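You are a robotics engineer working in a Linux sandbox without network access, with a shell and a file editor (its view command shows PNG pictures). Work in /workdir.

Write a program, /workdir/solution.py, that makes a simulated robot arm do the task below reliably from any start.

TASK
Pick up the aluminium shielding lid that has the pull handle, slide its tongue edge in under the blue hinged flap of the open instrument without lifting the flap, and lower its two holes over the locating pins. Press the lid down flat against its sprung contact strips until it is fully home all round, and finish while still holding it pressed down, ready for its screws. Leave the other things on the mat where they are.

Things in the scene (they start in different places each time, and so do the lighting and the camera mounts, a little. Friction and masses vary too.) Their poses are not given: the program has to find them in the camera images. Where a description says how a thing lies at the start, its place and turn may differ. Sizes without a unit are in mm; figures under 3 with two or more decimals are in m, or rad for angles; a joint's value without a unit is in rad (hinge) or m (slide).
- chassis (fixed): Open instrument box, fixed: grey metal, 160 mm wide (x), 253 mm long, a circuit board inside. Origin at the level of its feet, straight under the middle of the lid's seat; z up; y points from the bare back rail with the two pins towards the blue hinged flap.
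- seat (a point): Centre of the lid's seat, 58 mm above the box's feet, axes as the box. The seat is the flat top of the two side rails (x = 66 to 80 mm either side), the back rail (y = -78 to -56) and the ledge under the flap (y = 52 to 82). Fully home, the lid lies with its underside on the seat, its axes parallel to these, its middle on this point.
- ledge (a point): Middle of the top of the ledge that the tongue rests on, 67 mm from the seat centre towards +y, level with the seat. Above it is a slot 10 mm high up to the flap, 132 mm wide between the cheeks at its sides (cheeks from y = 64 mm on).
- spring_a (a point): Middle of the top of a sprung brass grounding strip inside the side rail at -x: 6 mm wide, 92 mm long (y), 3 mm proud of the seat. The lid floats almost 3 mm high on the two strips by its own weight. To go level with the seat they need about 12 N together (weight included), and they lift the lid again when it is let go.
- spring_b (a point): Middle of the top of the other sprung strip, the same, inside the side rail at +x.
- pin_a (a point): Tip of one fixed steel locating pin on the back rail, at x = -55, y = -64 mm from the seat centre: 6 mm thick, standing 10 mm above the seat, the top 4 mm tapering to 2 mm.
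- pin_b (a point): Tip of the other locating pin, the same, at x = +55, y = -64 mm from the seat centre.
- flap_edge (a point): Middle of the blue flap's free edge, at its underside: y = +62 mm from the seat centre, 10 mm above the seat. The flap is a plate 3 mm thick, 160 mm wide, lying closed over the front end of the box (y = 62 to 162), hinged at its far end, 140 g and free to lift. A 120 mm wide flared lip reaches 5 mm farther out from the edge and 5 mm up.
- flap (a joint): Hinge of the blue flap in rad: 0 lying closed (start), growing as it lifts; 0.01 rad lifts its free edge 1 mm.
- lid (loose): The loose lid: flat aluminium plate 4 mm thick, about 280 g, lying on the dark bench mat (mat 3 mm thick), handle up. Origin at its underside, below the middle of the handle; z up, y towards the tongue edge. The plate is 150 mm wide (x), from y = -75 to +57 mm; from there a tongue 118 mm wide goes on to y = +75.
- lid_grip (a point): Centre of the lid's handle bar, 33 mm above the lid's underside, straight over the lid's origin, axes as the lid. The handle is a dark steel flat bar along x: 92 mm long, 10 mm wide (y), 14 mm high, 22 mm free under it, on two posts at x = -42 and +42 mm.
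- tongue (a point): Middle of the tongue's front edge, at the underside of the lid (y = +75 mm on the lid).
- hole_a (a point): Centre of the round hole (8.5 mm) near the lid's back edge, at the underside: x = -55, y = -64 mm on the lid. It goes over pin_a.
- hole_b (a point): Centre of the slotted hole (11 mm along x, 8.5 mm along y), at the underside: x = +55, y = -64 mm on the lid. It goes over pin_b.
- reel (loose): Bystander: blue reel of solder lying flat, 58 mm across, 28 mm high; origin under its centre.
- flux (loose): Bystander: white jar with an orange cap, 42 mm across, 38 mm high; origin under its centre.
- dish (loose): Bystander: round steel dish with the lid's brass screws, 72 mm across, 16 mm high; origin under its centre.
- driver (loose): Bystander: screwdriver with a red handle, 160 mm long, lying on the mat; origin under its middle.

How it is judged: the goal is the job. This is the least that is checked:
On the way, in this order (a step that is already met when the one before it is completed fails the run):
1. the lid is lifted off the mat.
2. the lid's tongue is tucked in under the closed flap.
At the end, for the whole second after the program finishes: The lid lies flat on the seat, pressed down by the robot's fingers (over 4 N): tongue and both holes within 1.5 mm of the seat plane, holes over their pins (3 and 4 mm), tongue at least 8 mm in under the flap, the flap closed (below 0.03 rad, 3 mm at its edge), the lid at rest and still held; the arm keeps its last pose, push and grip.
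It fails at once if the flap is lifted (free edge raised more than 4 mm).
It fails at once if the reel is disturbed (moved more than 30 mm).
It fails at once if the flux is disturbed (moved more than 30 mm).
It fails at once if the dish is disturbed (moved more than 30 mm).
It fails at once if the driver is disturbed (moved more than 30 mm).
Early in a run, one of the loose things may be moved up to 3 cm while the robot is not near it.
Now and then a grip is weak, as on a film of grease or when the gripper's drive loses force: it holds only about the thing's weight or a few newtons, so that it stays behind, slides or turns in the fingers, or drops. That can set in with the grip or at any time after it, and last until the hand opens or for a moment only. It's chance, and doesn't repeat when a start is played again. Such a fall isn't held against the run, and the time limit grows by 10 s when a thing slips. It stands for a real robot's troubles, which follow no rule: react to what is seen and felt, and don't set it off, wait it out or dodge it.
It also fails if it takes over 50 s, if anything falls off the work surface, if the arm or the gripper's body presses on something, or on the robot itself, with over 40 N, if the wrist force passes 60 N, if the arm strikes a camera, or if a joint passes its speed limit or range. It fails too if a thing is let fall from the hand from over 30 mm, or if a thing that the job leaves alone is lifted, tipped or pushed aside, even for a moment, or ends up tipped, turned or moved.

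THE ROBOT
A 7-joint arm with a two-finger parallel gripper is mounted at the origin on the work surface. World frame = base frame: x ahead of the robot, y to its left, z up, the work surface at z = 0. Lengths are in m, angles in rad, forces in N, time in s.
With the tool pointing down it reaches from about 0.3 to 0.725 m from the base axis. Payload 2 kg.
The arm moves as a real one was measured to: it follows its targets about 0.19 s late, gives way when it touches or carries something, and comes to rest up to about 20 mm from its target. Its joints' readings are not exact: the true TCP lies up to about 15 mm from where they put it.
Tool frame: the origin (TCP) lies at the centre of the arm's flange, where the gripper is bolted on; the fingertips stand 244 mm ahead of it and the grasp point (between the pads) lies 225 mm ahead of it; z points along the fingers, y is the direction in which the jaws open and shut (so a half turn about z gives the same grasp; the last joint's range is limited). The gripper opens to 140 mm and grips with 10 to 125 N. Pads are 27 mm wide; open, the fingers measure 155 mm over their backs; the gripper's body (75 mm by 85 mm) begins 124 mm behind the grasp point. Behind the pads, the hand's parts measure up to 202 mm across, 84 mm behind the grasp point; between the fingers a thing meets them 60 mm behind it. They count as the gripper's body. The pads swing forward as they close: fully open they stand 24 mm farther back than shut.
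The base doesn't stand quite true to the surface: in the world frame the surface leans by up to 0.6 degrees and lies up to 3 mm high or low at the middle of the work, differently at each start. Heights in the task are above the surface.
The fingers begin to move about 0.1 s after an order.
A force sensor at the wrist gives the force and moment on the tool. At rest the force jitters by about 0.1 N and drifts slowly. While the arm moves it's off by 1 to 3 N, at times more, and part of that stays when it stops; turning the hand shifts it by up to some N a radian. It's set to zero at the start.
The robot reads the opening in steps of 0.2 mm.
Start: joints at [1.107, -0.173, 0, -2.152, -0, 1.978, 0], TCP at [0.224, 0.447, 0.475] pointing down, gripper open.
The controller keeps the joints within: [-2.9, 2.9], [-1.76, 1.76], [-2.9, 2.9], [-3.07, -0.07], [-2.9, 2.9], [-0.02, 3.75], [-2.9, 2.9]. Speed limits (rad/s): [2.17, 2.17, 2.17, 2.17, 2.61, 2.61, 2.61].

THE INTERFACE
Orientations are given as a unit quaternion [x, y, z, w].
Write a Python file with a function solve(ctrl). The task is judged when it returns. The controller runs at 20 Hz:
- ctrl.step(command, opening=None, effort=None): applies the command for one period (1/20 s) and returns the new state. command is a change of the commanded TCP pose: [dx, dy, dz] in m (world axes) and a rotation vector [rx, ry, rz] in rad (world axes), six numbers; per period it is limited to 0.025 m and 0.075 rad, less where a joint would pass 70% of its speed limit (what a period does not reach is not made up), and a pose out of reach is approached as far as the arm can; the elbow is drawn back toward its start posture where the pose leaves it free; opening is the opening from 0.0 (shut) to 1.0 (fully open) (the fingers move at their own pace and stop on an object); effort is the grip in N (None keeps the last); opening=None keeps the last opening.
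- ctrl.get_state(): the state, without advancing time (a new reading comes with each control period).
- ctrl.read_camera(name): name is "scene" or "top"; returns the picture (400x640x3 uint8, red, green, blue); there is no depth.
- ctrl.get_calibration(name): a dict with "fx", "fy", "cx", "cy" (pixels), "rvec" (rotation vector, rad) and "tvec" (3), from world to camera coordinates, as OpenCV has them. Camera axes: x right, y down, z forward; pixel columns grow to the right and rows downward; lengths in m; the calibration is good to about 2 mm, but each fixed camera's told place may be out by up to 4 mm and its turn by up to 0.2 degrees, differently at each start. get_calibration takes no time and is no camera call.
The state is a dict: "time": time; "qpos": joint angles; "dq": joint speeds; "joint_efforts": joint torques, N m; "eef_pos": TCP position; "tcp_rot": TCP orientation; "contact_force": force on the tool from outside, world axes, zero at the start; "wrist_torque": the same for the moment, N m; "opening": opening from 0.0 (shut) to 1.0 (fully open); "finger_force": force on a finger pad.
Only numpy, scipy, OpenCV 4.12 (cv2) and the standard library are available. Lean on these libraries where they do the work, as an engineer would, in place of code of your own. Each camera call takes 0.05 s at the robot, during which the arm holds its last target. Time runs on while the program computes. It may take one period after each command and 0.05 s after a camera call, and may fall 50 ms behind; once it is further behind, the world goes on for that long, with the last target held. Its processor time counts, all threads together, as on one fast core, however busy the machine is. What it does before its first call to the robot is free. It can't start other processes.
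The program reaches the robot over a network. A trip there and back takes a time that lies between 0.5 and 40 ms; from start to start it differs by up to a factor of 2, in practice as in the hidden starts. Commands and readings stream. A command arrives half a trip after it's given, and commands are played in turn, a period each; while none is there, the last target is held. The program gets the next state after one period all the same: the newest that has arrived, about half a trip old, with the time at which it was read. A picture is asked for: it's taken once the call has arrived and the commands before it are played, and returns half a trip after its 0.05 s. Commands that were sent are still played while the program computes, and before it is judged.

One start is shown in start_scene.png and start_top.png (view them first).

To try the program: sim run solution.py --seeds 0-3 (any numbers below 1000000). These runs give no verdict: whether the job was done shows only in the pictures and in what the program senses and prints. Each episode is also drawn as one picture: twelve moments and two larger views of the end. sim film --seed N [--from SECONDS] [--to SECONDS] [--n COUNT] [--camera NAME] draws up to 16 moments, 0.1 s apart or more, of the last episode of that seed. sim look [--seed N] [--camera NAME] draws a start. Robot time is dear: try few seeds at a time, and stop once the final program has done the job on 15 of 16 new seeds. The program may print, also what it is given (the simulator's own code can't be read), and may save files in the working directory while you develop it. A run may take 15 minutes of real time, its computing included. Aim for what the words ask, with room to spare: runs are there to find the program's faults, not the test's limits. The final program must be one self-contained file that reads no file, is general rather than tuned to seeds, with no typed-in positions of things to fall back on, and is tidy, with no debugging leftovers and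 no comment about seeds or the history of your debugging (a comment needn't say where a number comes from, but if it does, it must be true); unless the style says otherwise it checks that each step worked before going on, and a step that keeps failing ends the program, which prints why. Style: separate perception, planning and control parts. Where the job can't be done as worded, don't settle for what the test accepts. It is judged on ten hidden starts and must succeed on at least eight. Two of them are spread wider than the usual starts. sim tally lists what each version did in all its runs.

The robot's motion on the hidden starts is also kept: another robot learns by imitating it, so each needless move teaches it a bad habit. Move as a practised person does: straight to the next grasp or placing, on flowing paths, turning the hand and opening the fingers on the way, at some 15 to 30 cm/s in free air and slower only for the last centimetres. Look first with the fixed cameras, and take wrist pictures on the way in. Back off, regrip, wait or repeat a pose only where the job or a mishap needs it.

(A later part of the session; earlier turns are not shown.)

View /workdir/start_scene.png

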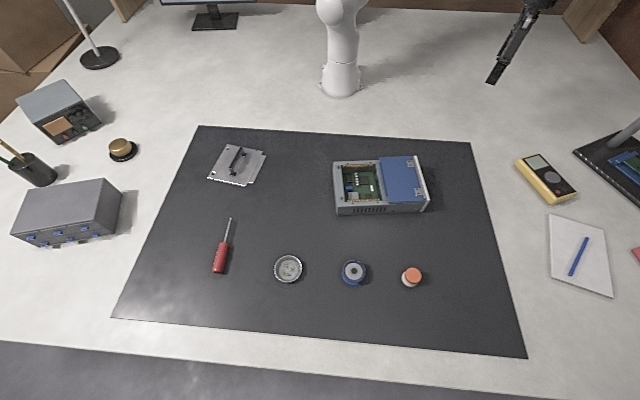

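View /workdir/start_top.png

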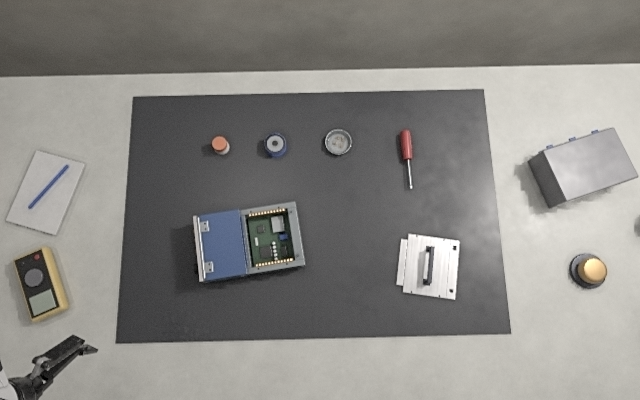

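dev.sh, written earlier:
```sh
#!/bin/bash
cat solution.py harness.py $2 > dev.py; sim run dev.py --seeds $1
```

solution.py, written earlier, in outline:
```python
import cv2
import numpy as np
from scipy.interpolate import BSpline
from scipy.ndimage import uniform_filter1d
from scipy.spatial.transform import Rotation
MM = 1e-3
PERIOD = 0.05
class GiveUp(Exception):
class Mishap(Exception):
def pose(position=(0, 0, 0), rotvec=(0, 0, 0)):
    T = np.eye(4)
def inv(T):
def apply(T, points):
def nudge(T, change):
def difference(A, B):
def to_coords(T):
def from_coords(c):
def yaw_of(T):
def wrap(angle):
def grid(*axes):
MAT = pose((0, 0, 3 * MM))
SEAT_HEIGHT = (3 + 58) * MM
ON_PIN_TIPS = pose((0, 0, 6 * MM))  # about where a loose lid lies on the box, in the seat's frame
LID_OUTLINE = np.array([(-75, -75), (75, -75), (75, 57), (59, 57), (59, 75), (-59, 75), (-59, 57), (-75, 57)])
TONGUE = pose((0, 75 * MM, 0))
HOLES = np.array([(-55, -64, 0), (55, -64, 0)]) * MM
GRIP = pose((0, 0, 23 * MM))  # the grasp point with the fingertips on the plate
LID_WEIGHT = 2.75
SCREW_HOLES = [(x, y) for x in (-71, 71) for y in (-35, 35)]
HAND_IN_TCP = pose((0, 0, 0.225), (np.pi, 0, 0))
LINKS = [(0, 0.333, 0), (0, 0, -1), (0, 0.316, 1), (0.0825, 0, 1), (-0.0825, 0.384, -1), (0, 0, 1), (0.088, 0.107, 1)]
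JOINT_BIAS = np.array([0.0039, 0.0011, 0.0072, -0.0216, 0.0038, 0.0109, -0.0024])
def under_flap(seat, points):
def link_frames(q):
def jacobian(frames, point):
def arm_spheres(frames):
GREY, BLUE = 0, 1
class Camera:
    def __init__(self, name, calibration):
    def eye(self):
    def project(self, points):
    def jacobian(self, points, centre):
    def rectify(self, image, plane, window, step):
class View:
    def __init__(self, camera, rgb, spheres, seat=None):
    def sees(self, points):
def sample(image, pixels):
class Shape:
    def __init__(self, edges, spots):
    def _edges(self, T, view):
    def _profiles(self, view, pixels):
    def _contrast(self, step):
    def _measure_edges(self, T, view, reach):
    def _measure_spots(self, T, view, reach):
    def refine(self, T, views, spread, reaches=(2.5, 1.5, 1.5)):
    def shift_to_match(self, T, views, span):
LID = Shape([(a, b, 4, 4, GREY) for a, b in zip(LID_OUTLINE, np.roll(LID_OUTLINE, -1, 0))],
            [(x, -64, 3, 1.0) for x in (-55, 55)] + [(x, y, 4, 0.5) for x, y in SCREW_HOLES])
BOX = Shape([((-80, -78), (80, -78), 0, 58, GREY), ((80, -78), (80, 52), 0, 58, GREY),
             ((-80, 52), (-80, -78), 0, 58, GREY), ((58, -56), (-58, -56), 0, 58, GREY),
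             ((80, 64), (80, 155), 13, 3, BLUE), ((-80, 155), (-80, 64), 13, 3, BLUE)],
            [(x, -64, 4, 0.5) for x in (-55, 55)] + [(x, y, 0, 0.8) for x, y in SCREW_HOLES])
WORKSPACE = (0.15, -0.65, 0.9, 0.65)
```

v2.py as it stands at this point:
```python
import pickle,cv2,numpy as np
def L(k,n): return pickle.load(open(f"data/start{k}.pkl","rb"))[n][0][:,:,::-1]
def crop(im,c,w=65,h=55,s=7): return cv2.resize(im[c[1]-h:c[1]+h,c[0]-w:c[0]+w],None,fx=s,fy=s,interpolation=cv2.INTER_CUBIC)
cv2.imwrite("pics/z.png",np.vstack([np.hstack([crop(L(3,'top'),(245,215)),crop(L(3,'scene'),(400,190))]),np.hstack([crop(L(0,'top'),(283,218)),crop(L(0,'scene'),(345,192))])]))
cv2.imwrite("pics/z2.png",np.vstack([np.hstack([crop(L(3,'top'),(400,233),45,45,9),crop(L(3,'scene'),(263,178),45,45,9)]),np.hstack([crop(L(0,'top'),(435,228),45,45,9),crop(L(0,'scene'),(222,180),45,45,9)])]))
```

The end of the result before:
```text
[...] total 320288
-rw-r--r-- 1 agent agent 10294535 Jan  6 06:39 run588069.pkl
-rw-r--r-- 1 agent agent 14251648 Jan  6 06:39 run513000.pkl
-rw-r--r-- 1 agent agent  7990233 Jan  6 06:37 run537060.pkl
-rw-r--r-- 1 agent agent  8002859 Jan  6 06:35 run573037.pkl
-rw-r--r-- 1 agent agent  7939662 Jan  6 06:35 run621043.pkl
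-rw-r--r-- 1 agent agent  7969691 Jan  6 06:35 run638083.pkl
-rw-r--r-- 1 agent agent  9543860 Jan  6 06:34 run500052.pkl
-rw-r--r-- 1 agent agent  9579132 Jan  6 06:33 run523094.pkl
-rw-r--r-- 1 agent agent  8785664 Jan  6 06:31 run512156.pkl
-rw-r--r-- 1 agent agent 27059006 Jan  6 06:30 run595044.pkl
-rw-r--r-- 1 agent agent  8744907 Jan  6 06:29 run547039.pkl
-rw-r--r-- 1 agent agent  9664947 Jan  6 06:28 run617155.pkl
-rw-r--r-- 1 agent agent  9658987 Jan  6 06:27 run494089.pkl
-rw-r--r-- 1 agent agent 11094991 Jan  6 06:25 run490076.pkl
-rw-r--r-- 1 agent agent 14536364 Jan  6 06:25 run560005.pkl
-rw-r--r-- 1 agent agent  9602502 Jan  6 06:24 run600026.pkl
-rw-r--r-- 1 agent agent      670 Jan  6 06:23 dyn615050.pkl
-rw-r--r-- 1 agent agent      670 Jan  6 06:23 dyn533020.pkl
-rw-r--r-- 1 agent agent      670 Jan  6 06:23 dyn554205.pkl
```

```bash
cd /workdir && sim tally dev.py | head -30; python3 -c "
import cv2,numpy as np
o=[]
for f in ['39_1','39_2','42_9','42_10','42_11']:
    im=cv2.imread(f'pics/film_{f}.png')
    a=cv2.resize(im[0:225,0:300],None,fx=1.3,fy=1.3);b=cv2.resize(im[450:675,900:1200],None,fx=1.3,fy=1.3)
    t=np.vstack([a,b]);cv2.putText(t,f,(150,25),0,.8,(0,0,255),2);o.append(t)
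cv2.imwrite('pics/z.png',np.hstack(o))"
```

View /workdir/pics/z.png

View /workdir/pics/film_39_1.png

```text
versions 1-10: 30 runs
version 11, dev.py: 1 runs, on seeds 14; peak wrist force 23 N, highest fall 24 mm, largest shift of a thing to be left alone 1 mm
version 12, dev.py: 1 runs, on seeds 15; peak wrist force 28 N, highest fall 22 mm, largest shift of a thing to be left alone 0 mm
version 13, dev.py: 1 runs, on seeds 16; peak wrist force 29 N, highest fall 20 mm, largest shift of a thing to be left alone 0 mm
version 14, dev.py: 1 runs, on seeds 17; peak wrist force 32 N, highest fall 0 mm, largest shift of a thing to be left alone 0 mm
version 15, dev.py: 1 runs, on seeds 18; peak wrist force 31 N, highest fall 0 mm, largest shift of a thing to be left alone 0 mm
version 16, dev.py: 1 runs, on seeds 19; peak wrist force 27 N, highest fall 0 mm, largest shift of a thing to be left alone 0 mm
version 17, dev.py: 1 runs, on seeds 20; peak wrist force 30 N, highest fall 0 mm, largest shift of a thing to be left alone 0 mm
version 18, dev.py: 5 runs, on seeds 1-2,9-11; peak wrist force 35 N, highest fall 10 mm, largest shift of a thing to be left alone 92 mm
version 19, dev.py: 1 runs, on seeds 1; peak wrist force 31 N, highest fall 0 mm, largest shift of a thing to be left alone 0 mm
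version 20, dev.py: 1 runs, on seeds 21; peak wrist force 30 N, highest fall 0 mm, largest shift of a thing to be left alone 0 mm
version 21, dev.py as it stands: 1 runs, on seeds 22; peak wrist force 28 N, highest fall 2 mm, largest shift of a thing to be left alone 0 mm
version 22, solution.py: 16 runs, on seeds 100-115; peak wrist force 32 N, highest fall 66 mm, largest shift of a thing to be left alone 0 mm
```

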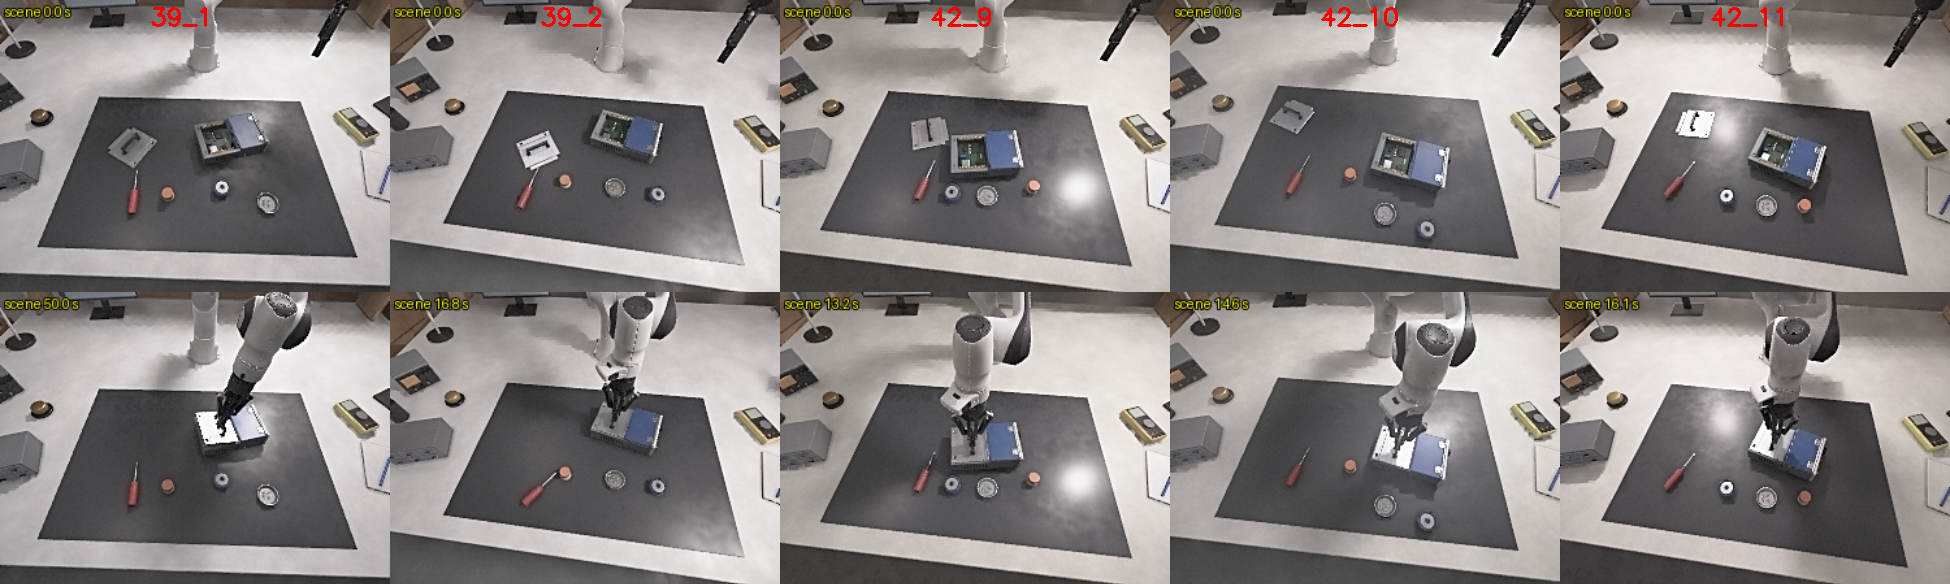

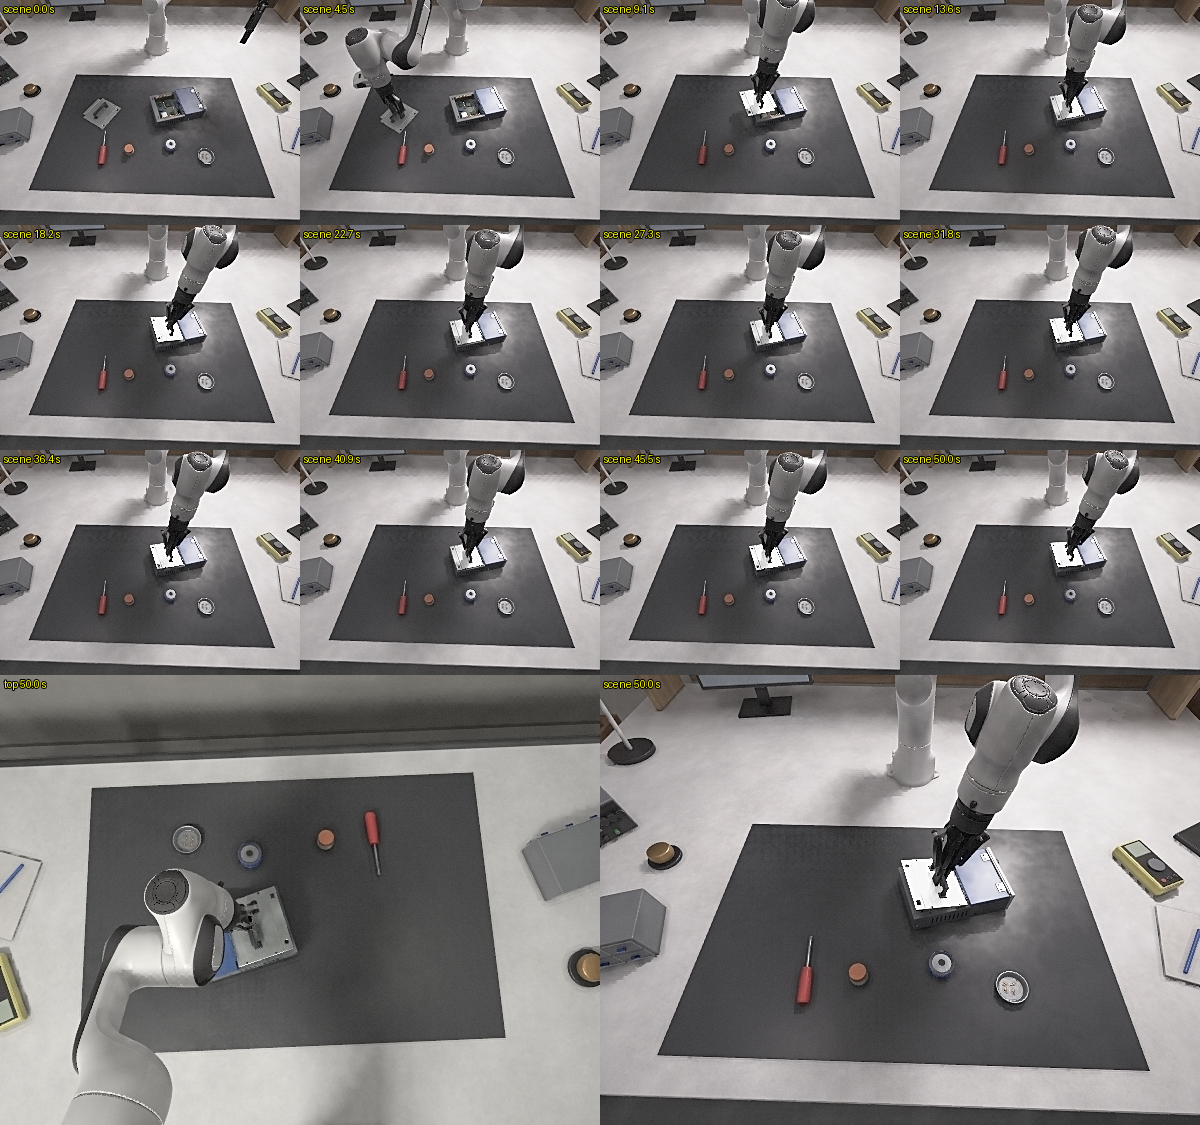

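```bash
cd /workdir && sim film --seed 2 --from 4.5 --to 10.5 --n 16 --camera scene; cat dev.sh pl.py; cat harness.py 2>/dev/null
```

View /workdir/pics/film_39_2.png

```text
picture: /workdir/pics/part_5_2.png
#!/bin/bash
cat solution.py harness.py $2 > dev.py; sim run dev.py --seeds $1
import pickle,sys
from solution import *
np.set_printoptions(precision=1,suppress=True,linewidth=220,floatmode='fixed')
d=pickle.load(open(f'data/run{sys.argv[1]}.pkl','rb'));t0,t1,n=map(float,sys.argv[2:5]);U=[1e3,1e3,1e3,57.3,57.3,57.3]
F=lambda a:'['+' '.join('%5.1f'%x for x in a)+']'
for i,l in enumerate(d['log']):
    s=l['s']
    if i%n or not t0<=s['time']<=t1:continue
    fr=link_frames(s['qpos']+JOINT_BIAS);h=fr[-1]@HAND_IN_TCP;f=s['contact_force']
    w=np.r_[f,s['wrist_torque']+np.cross(fr[-1][:3,3]-h[:3,3],f)]-l['zero']
    c=to_coords(h if l['in_hand'] is None else inv(d['seat'])@h@l['in_hand']@TONGUE)
    print("%5.2f"%s['time'],l['tag'][:5],F(c*U),'e',F(difference(d['log'][min(i+1,len(d['log'])-1)]['target'],h)*U),'W',F(w*[1,1,1,10,10,10]),"%.1f %.0f"%(s['opening']*140,s['finger_force']))

# ---- dev logging
import pickle,os,sys,time as _t
np.set_printoptions(precision=1,suppress=True,linewidth=200,floatmode='fixed')
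_solve=solve;LOG=[];SHOTS=[];MEAS=[];JOB=[];_bf=best_fit;MATCH=[]
def best_fit(*a,**k):
    r=_bf(*a,**k);MATCH.append(round(float(r[1]),2));return r
_ji=Job.__init__
def _init(s,c): JOB.append(s);_ji(s,c)
Job.__init__=_init
_m=Eyes.measure_held_lid
def _meas(s,in_hand,*a,**k):
    t=_t.process_time();rec=dict(in_hand=in_hand,shot=len(SHOTS),tag=phase());MEAS.append(rec)
    try: lid=_m(s,in_hand,*a,**k)
    finally: rec.update(q=s.arm.state['qpos'],hand=s.arm.hand,t=s.arm.time)
    if lid is None: print('NOT SEEN',rec['tag'],MATCH[-1]);return None
    rec['lid']=lid;seat=JOB[0].seat
    f=lambda T:to_coords(inv(seat)@T@TONGUE)*[1e3,1e3,1e3,57.3,57.3,57.3]
    print("%.2f"%s.arm.time,rec['tag'],"exp",f(s.arm.hand@in_hand),"seen",f(lid),MATCH[-1],"F",s.arm.load[:3],"M",s.arm.load[3:]*10,"cpu %.0f"%((_t.process_time()-t)*1e3));return lid
Eyes.measure_held_lid=_meas
LIDS=[]
def _w(name):
    f=getattr(Eyes,name)
    def g(s,*a,**k):
        t=_t.process_time();n=len(SHOTS);r=f(s,*a,**k);LIDS.append((s.arm.time,name,r,n))
        print("%.2f"%s.arm.time,name,None if r is None else to_coords(r)*[1e3,1e3,1e3,57.3,57.3,57.3],MATCH[-1],"cpu %.0f"%((_t.process_time()-t)*1e3));return r
    setattr(Eyes,name,g)
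for _n in('find_seat','find_lid','recheck_lid','find_level_lid','find_leaning_lid'):_w(_n)
def phase():
    f=sys._getframe();n=[]
    while f:
        if isinstance(f.f_locals.get('self'),Job):n.append(f.f_code.co_name)
        f=f.f_back
    n=[x for x in n if x not in('run','fit')]
    return n[-1] if n else '-'
class Wrap:
    def __init__(s,c):s.c=c
    def __getattr__(s,n):return getattr(s.c,n)
    def step(s,cmd,**k):
        j=JOB[0]
        if 'inject' in globals():k=inject(j,phase(),k)
        st=s.c.step(cmd,**k);a=j.arm
        LOG.append(dict(tag=phase(),s=st,target=a.target,command=a.command,zero=a.zero.copy(),in_hand=None if j.in_hand is None or not a.payload else j.in_hand.copy(),trim=a.trim.copy()));return st
    def read_camera(s,n):
        im=s.c.read_camera(n);SHOTS.append((n,im,s.c.get_state()));return im
def solve(ctrl):
    cal={n:ctrl.get_calibration(n) for n in('top','scene')}
    try:_solve(Wrap(ctrl))
    finally:
        j=JOB[0];k='%03d%03d'%(abs(j.seat[0,3])*1e3,abs(j.seat[1,3])*1e3) if j.seat is not None else 'x'
        ph=[(l['tag'],round(l['s']['time'],1)) for i,l in enumerate(LOG) if i==0 or LOG[i-1]['tag']!=l['tag']]
        print('log',k,'q7max %.2f'%max(abs(l['s']['qpos'][6]) for l in LOG),ph)
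        pickle.dump(dict(log=LOG,touch=1,lids=LIDS,shots=SHOTS,meas=MEAS,seat=j.seat,cal=cal,cams={n:c.from_world for n,c in j.eyes.cameras.items()}),open(f'data/run{k}.pkl','wb'))
```

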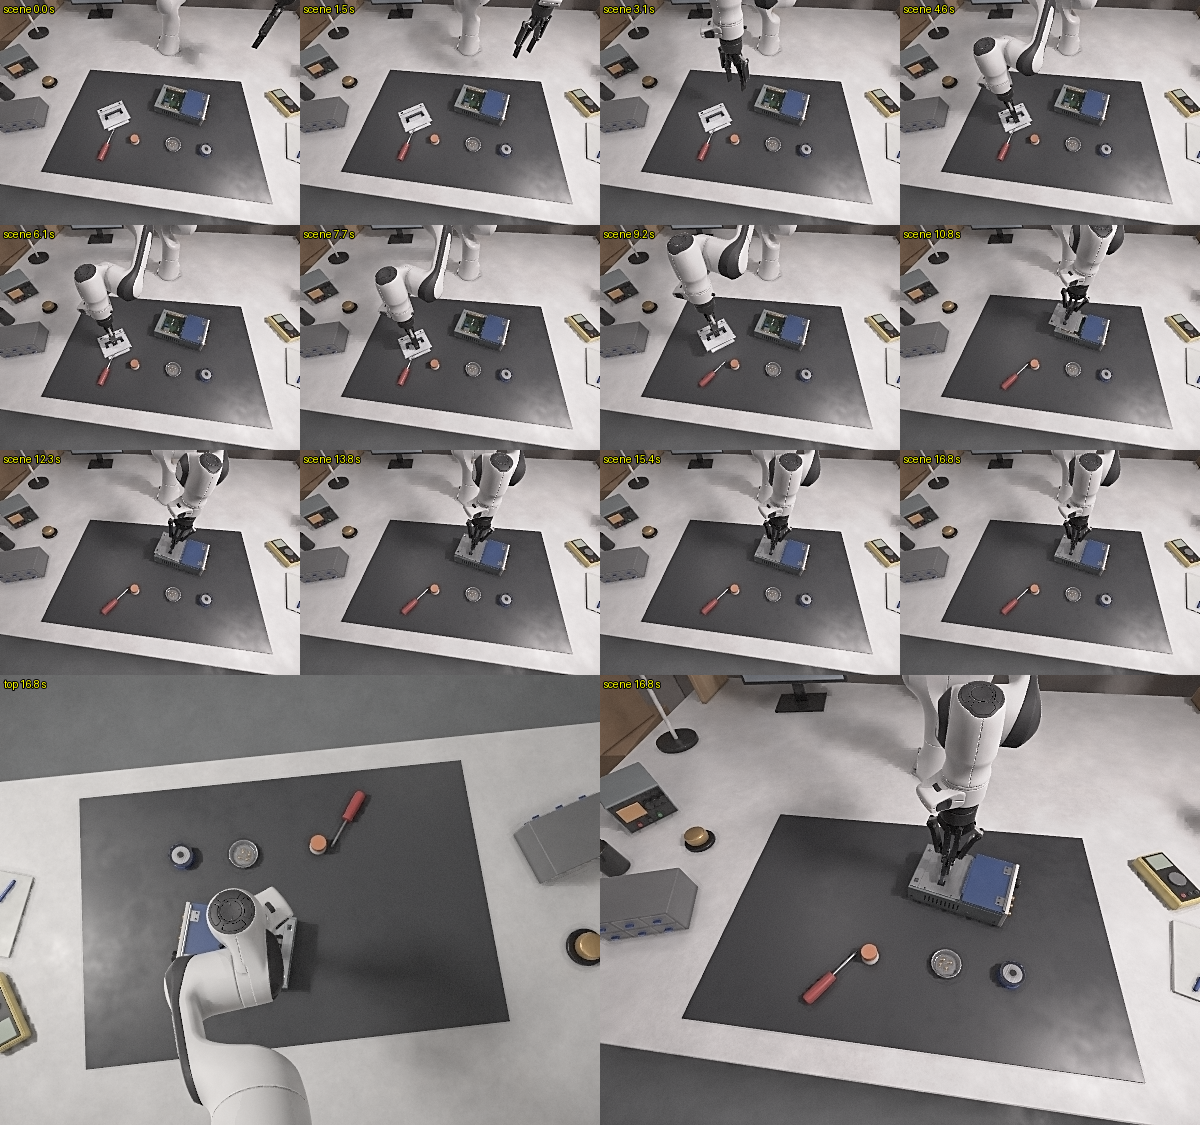

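```bash
cd /workdir && sim film --seed 2 --from 7.7 --to 9.2 --n 16 --camera scene; python3 pl.py 500052 4.5 9.6 2; python3 -c "
import pickle,cv2,numpy as np
from solution import *
d=pickle.load(open('data/run500052.pkl','rb'))
for l in d['lids']: print(l[0],l[1],to_coords(l[2]),l[3])
lid=d['lids'][1][2];o=[]
for n,im,s in d['shots'][:5]:
    c=Camera(n,d['cal'][n]);c.from_world=d['cams'][n]
    t=c.rectify(im[...,::-1].copy(),lid,(-.16,-.12,.16,.28),.001);cv2.putText(t,n+' %.1f'%s['time'],(5,20),0,.6,(0,255,255),2);o.append(t)
cv2.imwrite('pics/z.png',np.hstack(o))
"
```

View /workdir/pics/z.png

View /workdir/pics/part_6_2.png

```text
picture: /workdir/pics/part_6_2.png
 4.58 pick [626.8 -240.9  32.8 -55.8   0.5   0.2] e [ -0.7  -0.2   3.0  -0.4   0.3   0.3] W [ -0.3   0.7   0.2  -1.3  -0.1  -0.1] 50.4 0
 4.68 pick [626.4 -242.0  30.5 -55.7   0.4   0.2] e [ -0.3   0.9   2.5  -0.4   0.2   0.3] W [ -0.3  -0.1   0.3   0.4  -0.3   0.0] 50.4 0
 4.78 pick [625.3 -243.7  29.5 -55.5  -0.1  -0.0] e [  0.8   2.6   1.2   0.1  -0.0   0.1] W [  0.2   0.4  -0.1  -0.6   0.8   0.1] 50.4 0
 4.88 pick [625.4 -242.9  28.4 -55.6  -0.3  -0.2] e [  0.7   1.8  -0.1   0.3  -0.1   0.2] W [  0.3  -0.1   0.5  -0.1   1.4   0.0] 50.4 0
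 4.98 pick [627.0 -239.0  26.4 -55.5   0.2   0.0] e [ -0.9  -2.1  -0.3  -0.1   0.1   0.1] W [ -0.0   0.6  -0.5  -0.6   0.1   0.1] 50.4 0
 5.08 pick [628.0 -236.7  23.7 -55.5   0.6   0.3] e [ -1.9  -4.4   0.0  -0.6   0.3   0.1] W [  0.2   0.8  -0.4  -0.9   0.4   0.1] 50.4 0
 5.18 pick [627.9 -238.2  22.7 -55.5   0.7   0.3] e [ -1.8  -2.9  -0.2  -0.6   0.4   0.1] W [  0.4   0.4   0.6  -0.3   0.1  -0.0] 50.4 0
 5.28 pick [626.5 -241.3  22.3 -55.4   0.1  -0.1] e [ -0.4   0.2   0.1  -0.0   0.1  -0.0] W [  0.3   1.5   1.9   1.6  -2.5   0.1] 50.4 2
 5.38 pick [627.4 -240.9  23.5 -55.4   0.0  -0.2] e [ -1.4  -0.2  -1.0   0.1   0.1  -0.0] W [ -2.6   0.2   2.9   0.1  -1.4  -1.5] 32.4 2
 5.48 pick [627.5 -242.1  24.2 -55.4   0.1  -0.2] e [ -1.4   1.0  -1.7   0.1   0.2   0.0] W [ -1.4   2.4  10.6   3.7   2.0  -2.0] 8.2 56
 5.58 pick [627.6 -242.2  24.5 -55.4   0.3  -0.1] e [  0.0  -0.0   0.0  -0.0  -0.0   0.0] W [  0.6   0.7   4.3  -1.7  -1.8  -0.5] 6.8 101
 5.68 carry [242.4 -197.4 -59.6 -41.3   0.1  -0.2] e [  0.3   0.1   0.1   0.2  -0.1  -0.0] W [  1.0  -0.2   5.8  -0.4  -1.4  -0.1] 8.4 52
 5.78 carry [242.6 -196.3 -59.1 -41.3   0.2  -0.1] e [ -0.2  -0.9   0.1   0.0  -0.0  -0.1] W [ -0.4   0.5   1.1  -1.8  -0.0   0.0] 8.4 50
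 5.88 recov [243.1 -195.2 -58.1 -41.4   0.6   0.1] e [ -0.9  -1.7   1.5  -0.3   0.1   0.0] W [ -0.1   0.2  -0.5  -0.3   0.3   0.1] 8.4 50
 5.98 recov [243.3 -196.9 -56.2 -41.3   0.6  -0.0] e [ -0.6  -0.0  -0.4  -0.2   0.2  -0.0] W [ -0.3   0.4  -0.0  -0.6  -0.4   0.0] 8.4 50
 6.08 recov [242.9 -199.6 -56.4 -41.4   0.1  -0.3] e [  0.4   2.3  -0.9   0.2  -0.0   0.0] W [ -0.6   0.3  -0.9  -0.8  -0.5  -0.1] 8.4 50
 6.18 recov [242.6 -199.2 -57.2 -41.5  -0.0  -0.3] e [  0.6   1.6  -0.9   0.3  -0.1   0.2] W [ -0.2   0.7  -0.4  -1.4  -0.2  -0.3] 8.4 50
 6.28 recov [242.6 -195.4 -58.5 -41.4   0.3  -0.0] e [ -0.3  -1.8  -0.4  -0.1  -0.0   0.1] W [ -0.0   0.5  -0.5  -0.1  -0.1   0.1] 8.4 50
 6.38 recov [243.6 -194.4 -58.6 -41.5   0.7   0.1] e [ -1.4  -2.5  -1.6  -0.5   0.2   0.2] W [ -1.2   1.0   5.9  -0.7   2.2   0.1] 8.4 52
 6.48 recov [629.4 -241.1  24.6 -55.6   0.8  -0.0] e [ -0.1   1.0  -0.1   0.1   0.0  -0.1] W [ -0.2   0.9   3.0  -0.3   0.6  -0.3] 8.4 51
 6.58 recov [629.1 -242.0  24.5 -55.4   0.6  -0.2] e [  0.2   1.9  -0.0   0.3  -0.0  -0.3] W [ -0.2  -0.1   2.2  -0.3   0.1   0.1] 14.4 0
 6.68 recov [629.5 -240.5  24.3 -55.3   0.8  -0.0] e [ -0.2   0.5   0.2   0.1   0.0  -0.3] W [ -0.3   0.5   2.2  -0.8  -0.3   0.0] 39.0 0
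 6.78 recov [629.9 -239.3  24.0 -55.4   1.0   0.1] e [ -0.6  -0.8   0.5  -0.1   0.1  -0.2] W [  0.2   0.3   2.4  -0.2   0.7   0.1] 50.4 0
 6.88 recov [629.9 -239.3  24.0 -55.7   1.0   0.2] e [ -0.5  -0.8   0.6  -0.2   0.1   0.1] W [  0.2   0.2   2.9  -0.6   1.1  -0.0] 50.4 0
 7.26 pick [629.2 -240.8  23.9 -55.8   0.7   0.0] e [  0.2   0.7   0.6   0.1  -0.0   0.2] W [ -0.4   0.1   0.1  -0.0  -0.9  -0.0] 50.4 0
 7.36 pick [629.5 -239.9  23.9 -55.8   0.8   0.1] e [  0.3  -0.1   0.7   0.0   0.0   0.2] W [ -0.5   0.3  -0.1  -0.6  -1.3  -0.2] 50.4 0
 7.46 pick [629.8 -239.1  23.8 -55.4   0.6   0.0] e [  0.9  -0.9   0.6   0.0   0.1  -0.0] W [ -0.3   0.4  -0.1  -0.6  -0.8  -0.1] 50.4 0
 7.56 pick [630.4 -238.9  23.6 -54.9   0.3  -0.0] e [  1.3  -1.1   0.2   0.1   0.0  -0.2] W [ -0.4   0.2   0.1   0.0  -1.2   0.0] 50.4 0
 7.66 pick [631.1 -239.1  22.8 -54.7   0.1  -0.0] e [  1.7  -0.8  -0.1   0.1  -0.0  -0.3] W [  0.0   0.1  -0.0   0.1  -0.4   0.0] 50.4 0
 7.76 pick [632.0 -239.3  22.6 -54.7   0.0  -0.0] e [  1.4  -0.5  -1.7   0.0  -0.0  -0.2] W [ -0.2  -0.2   0.3   0.6  -1.5  -0.0] 50.4 0
 7.86 pick [633.1 -239.2  22.3 -54.8   0.1  -0.0] e [  0.6  -0.7   0.0  -0.0   0.1  -0.0] W [ -2.9  -0.0   8.8  -1.2   1.2   0.2] 50.4 5
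 7.96 pick [633.5 -239.3  22.4 -54.8   0.3   0.0] e [  0.2  -0.6  -0.1  -0.2   0.2   0.0] W [ -1.6   0.2   5.2  -0.4   2.1  -0.3] 50.4 3
 8.06 pick [632.9 -240.9  23.6 -54.8   0.1  -0.0] e [  0.8   1.0  -1.4  -0.0   0.1   0.0] W [ -0.0   0.2   3.9  -0.1  -0.5  -0.1] 32.4 2
 8.16 pick [633.2 -240.8  24.4 -54.8   0.1  -0.0] e [  0.5   1.0  -2.1  -0.0   0.1  -0.0] W [ -0.7   0.6   8.5   2.1   0.7  -4.1] 8.2 56
 8.26 pick [633.5 -240.6  24.6 -54.8   0.2   0.0] e [ -0.0   0.0  -0.0   0.0  -0.0  -0.0] W [ -0.6  -0.1   4.4  -1.4   0.2   0.1] 6.8 101
 8.36 carry [248.3 -194.6 -59.0 -40.7   0.2   0.0] e [ -0.0   0.0  -0.1  -0.0   0.0  -0.0] W [ -0.3  -0.4   5.8  -1.8  -0.6  -0.5] 6.8 101
 8.46 carry [248.5 -194.4 -58.7 -40.7   0.3   0.0] e [ -0.2  -0.1  -0.0  -0.1   0.1   0.0] W [  0.1  -0.0   0.7  -2.2   0.6   0.0] 6.8 101
 8.56 carry [248.8 -194.3 -58.0 -40.8   0.4   0.1] e [ -0.5  -0.1   0.9  -0.2   0.1   0.0] W [ -0.0  -0.1  -1.3   0.3  -0.5  -0.0] 6.8 100
 8.66 carry [248.8 -194.7 -56.0 -40.7   0.3  -0.0] e [ -0.4   0.2   2.9  -0.0   0.1   0.0] W [ -0.1   0.1  -2.0   0.1  -0.3   0.0] 6.8 100
 8.76 carry [249.4 -195.4 -50.3 -40.8   0.1  -0.1] e [ -0.8   0.9   4.7   0.2  -0.0   0.1] W [ -0.1   0.1  -2.9  -0.0  -0.1  -0.0] 6.8 100
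 8.86 carry [250.4 -195.0 -39.1 -40.7   0.1  -0.1] e [ -2.1   1.1   6.0   0.2  -0.1   0.0] W [ -0.3  -0.2  -2.4   0.4  -1.3  -0.1] 6.8 100
 8.96 carry [249.9 -193.1 -22.6 -40.5   0.1  -0.1] e [ -2.7   0.3   7.0   0.1   0.0  -0.1] W [ -0.5  -0.6  -2.5   0.4  -2.1  -0.1] 6.8 100
 9.06 carry [245.6 -187.7  -2.1 -40.0   0.0   0.2] e [ -2.5  -1.3   7.2  -0.1  -0.1   0.1] W [  0.1  -1.3  -0.8   1.5  -0.3  -0.1] 6.8 100
 9.16 carry [238.3 -177.6  19.7 -38.9  -0.1   0.5] e [ -3.9  -2.4   5.0  -0.5  -0.1   0.5] W [  0.9  -1.9  -1.0   2.7   0.1  -0.2] 6.8 100
 9.26 carry [225.4 -163.2  38.2 -36.8  -0.3   0.8] e [ -4.9  -2.1   1.6  -0.9  -0.1   0.9] W [  0.9  -1.1  -0.3   0.8   0.1  -0.2] 6.8 100
 9.36 carry [207.2 -145.1  50.6 -33.6  -0.9   0.7] e [ -5.7  -0.5  -1.7  -1.0   0.0   1.1] W [  1.0  -0.9   1.5   0.6  -0.0  -0.1] 6.8 100
 9.46 carry [183.6 -124.3  56.2 -29.6  -1.8   0.6] e [ -4.6   1.0  -4.6  -0.9  -0.0   1.2] W [  1.0  -0.6   0.6   1.2   1.0  -0.1] 6.8 101
 9.56 carry [158.1 -102.3  57.6 -25.3  -2.8   0.4] e [ -3.1   1.4  -6.3  -0.7   0.0   1.0] W [  0.7  -0.8  -0.1   2.5   0.3  -0.0] 6.8 100
0.125 find_seat [ 5.00931772e-01  5.21594086e-02  6.10000915e-02 -2.45239361e-01
  4.96635444e-09 -7.57867280e-09] 2
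0.125 find_lid [ 6.10808421e-01 -2.53417380e-01  3.00002816e-03 -9.68056997e-01
  8.85798990e-10 -3.14210030e-09] 2
3.7167 recheck_lid [ 6.26075651e-01 -2.41092978e-01  2.99993381e-03 -9.67015665e-01
  4.97936892e-09 -3.45158230e-09] 2
4.0333 recheck_lid [ 6.26166651e-01 -2.41115057e-01  2.99984273e-03 -9.67318120e-01
  9.02395714e-09 -4.52005761e-09] 3
7.0167 find_level_lid [ 6.33757139e-01 -2.39849467e-01  2.99991009e-03 -9.55735698e-01
  4.05992306e-09 -1.62803543e-09] 4
```

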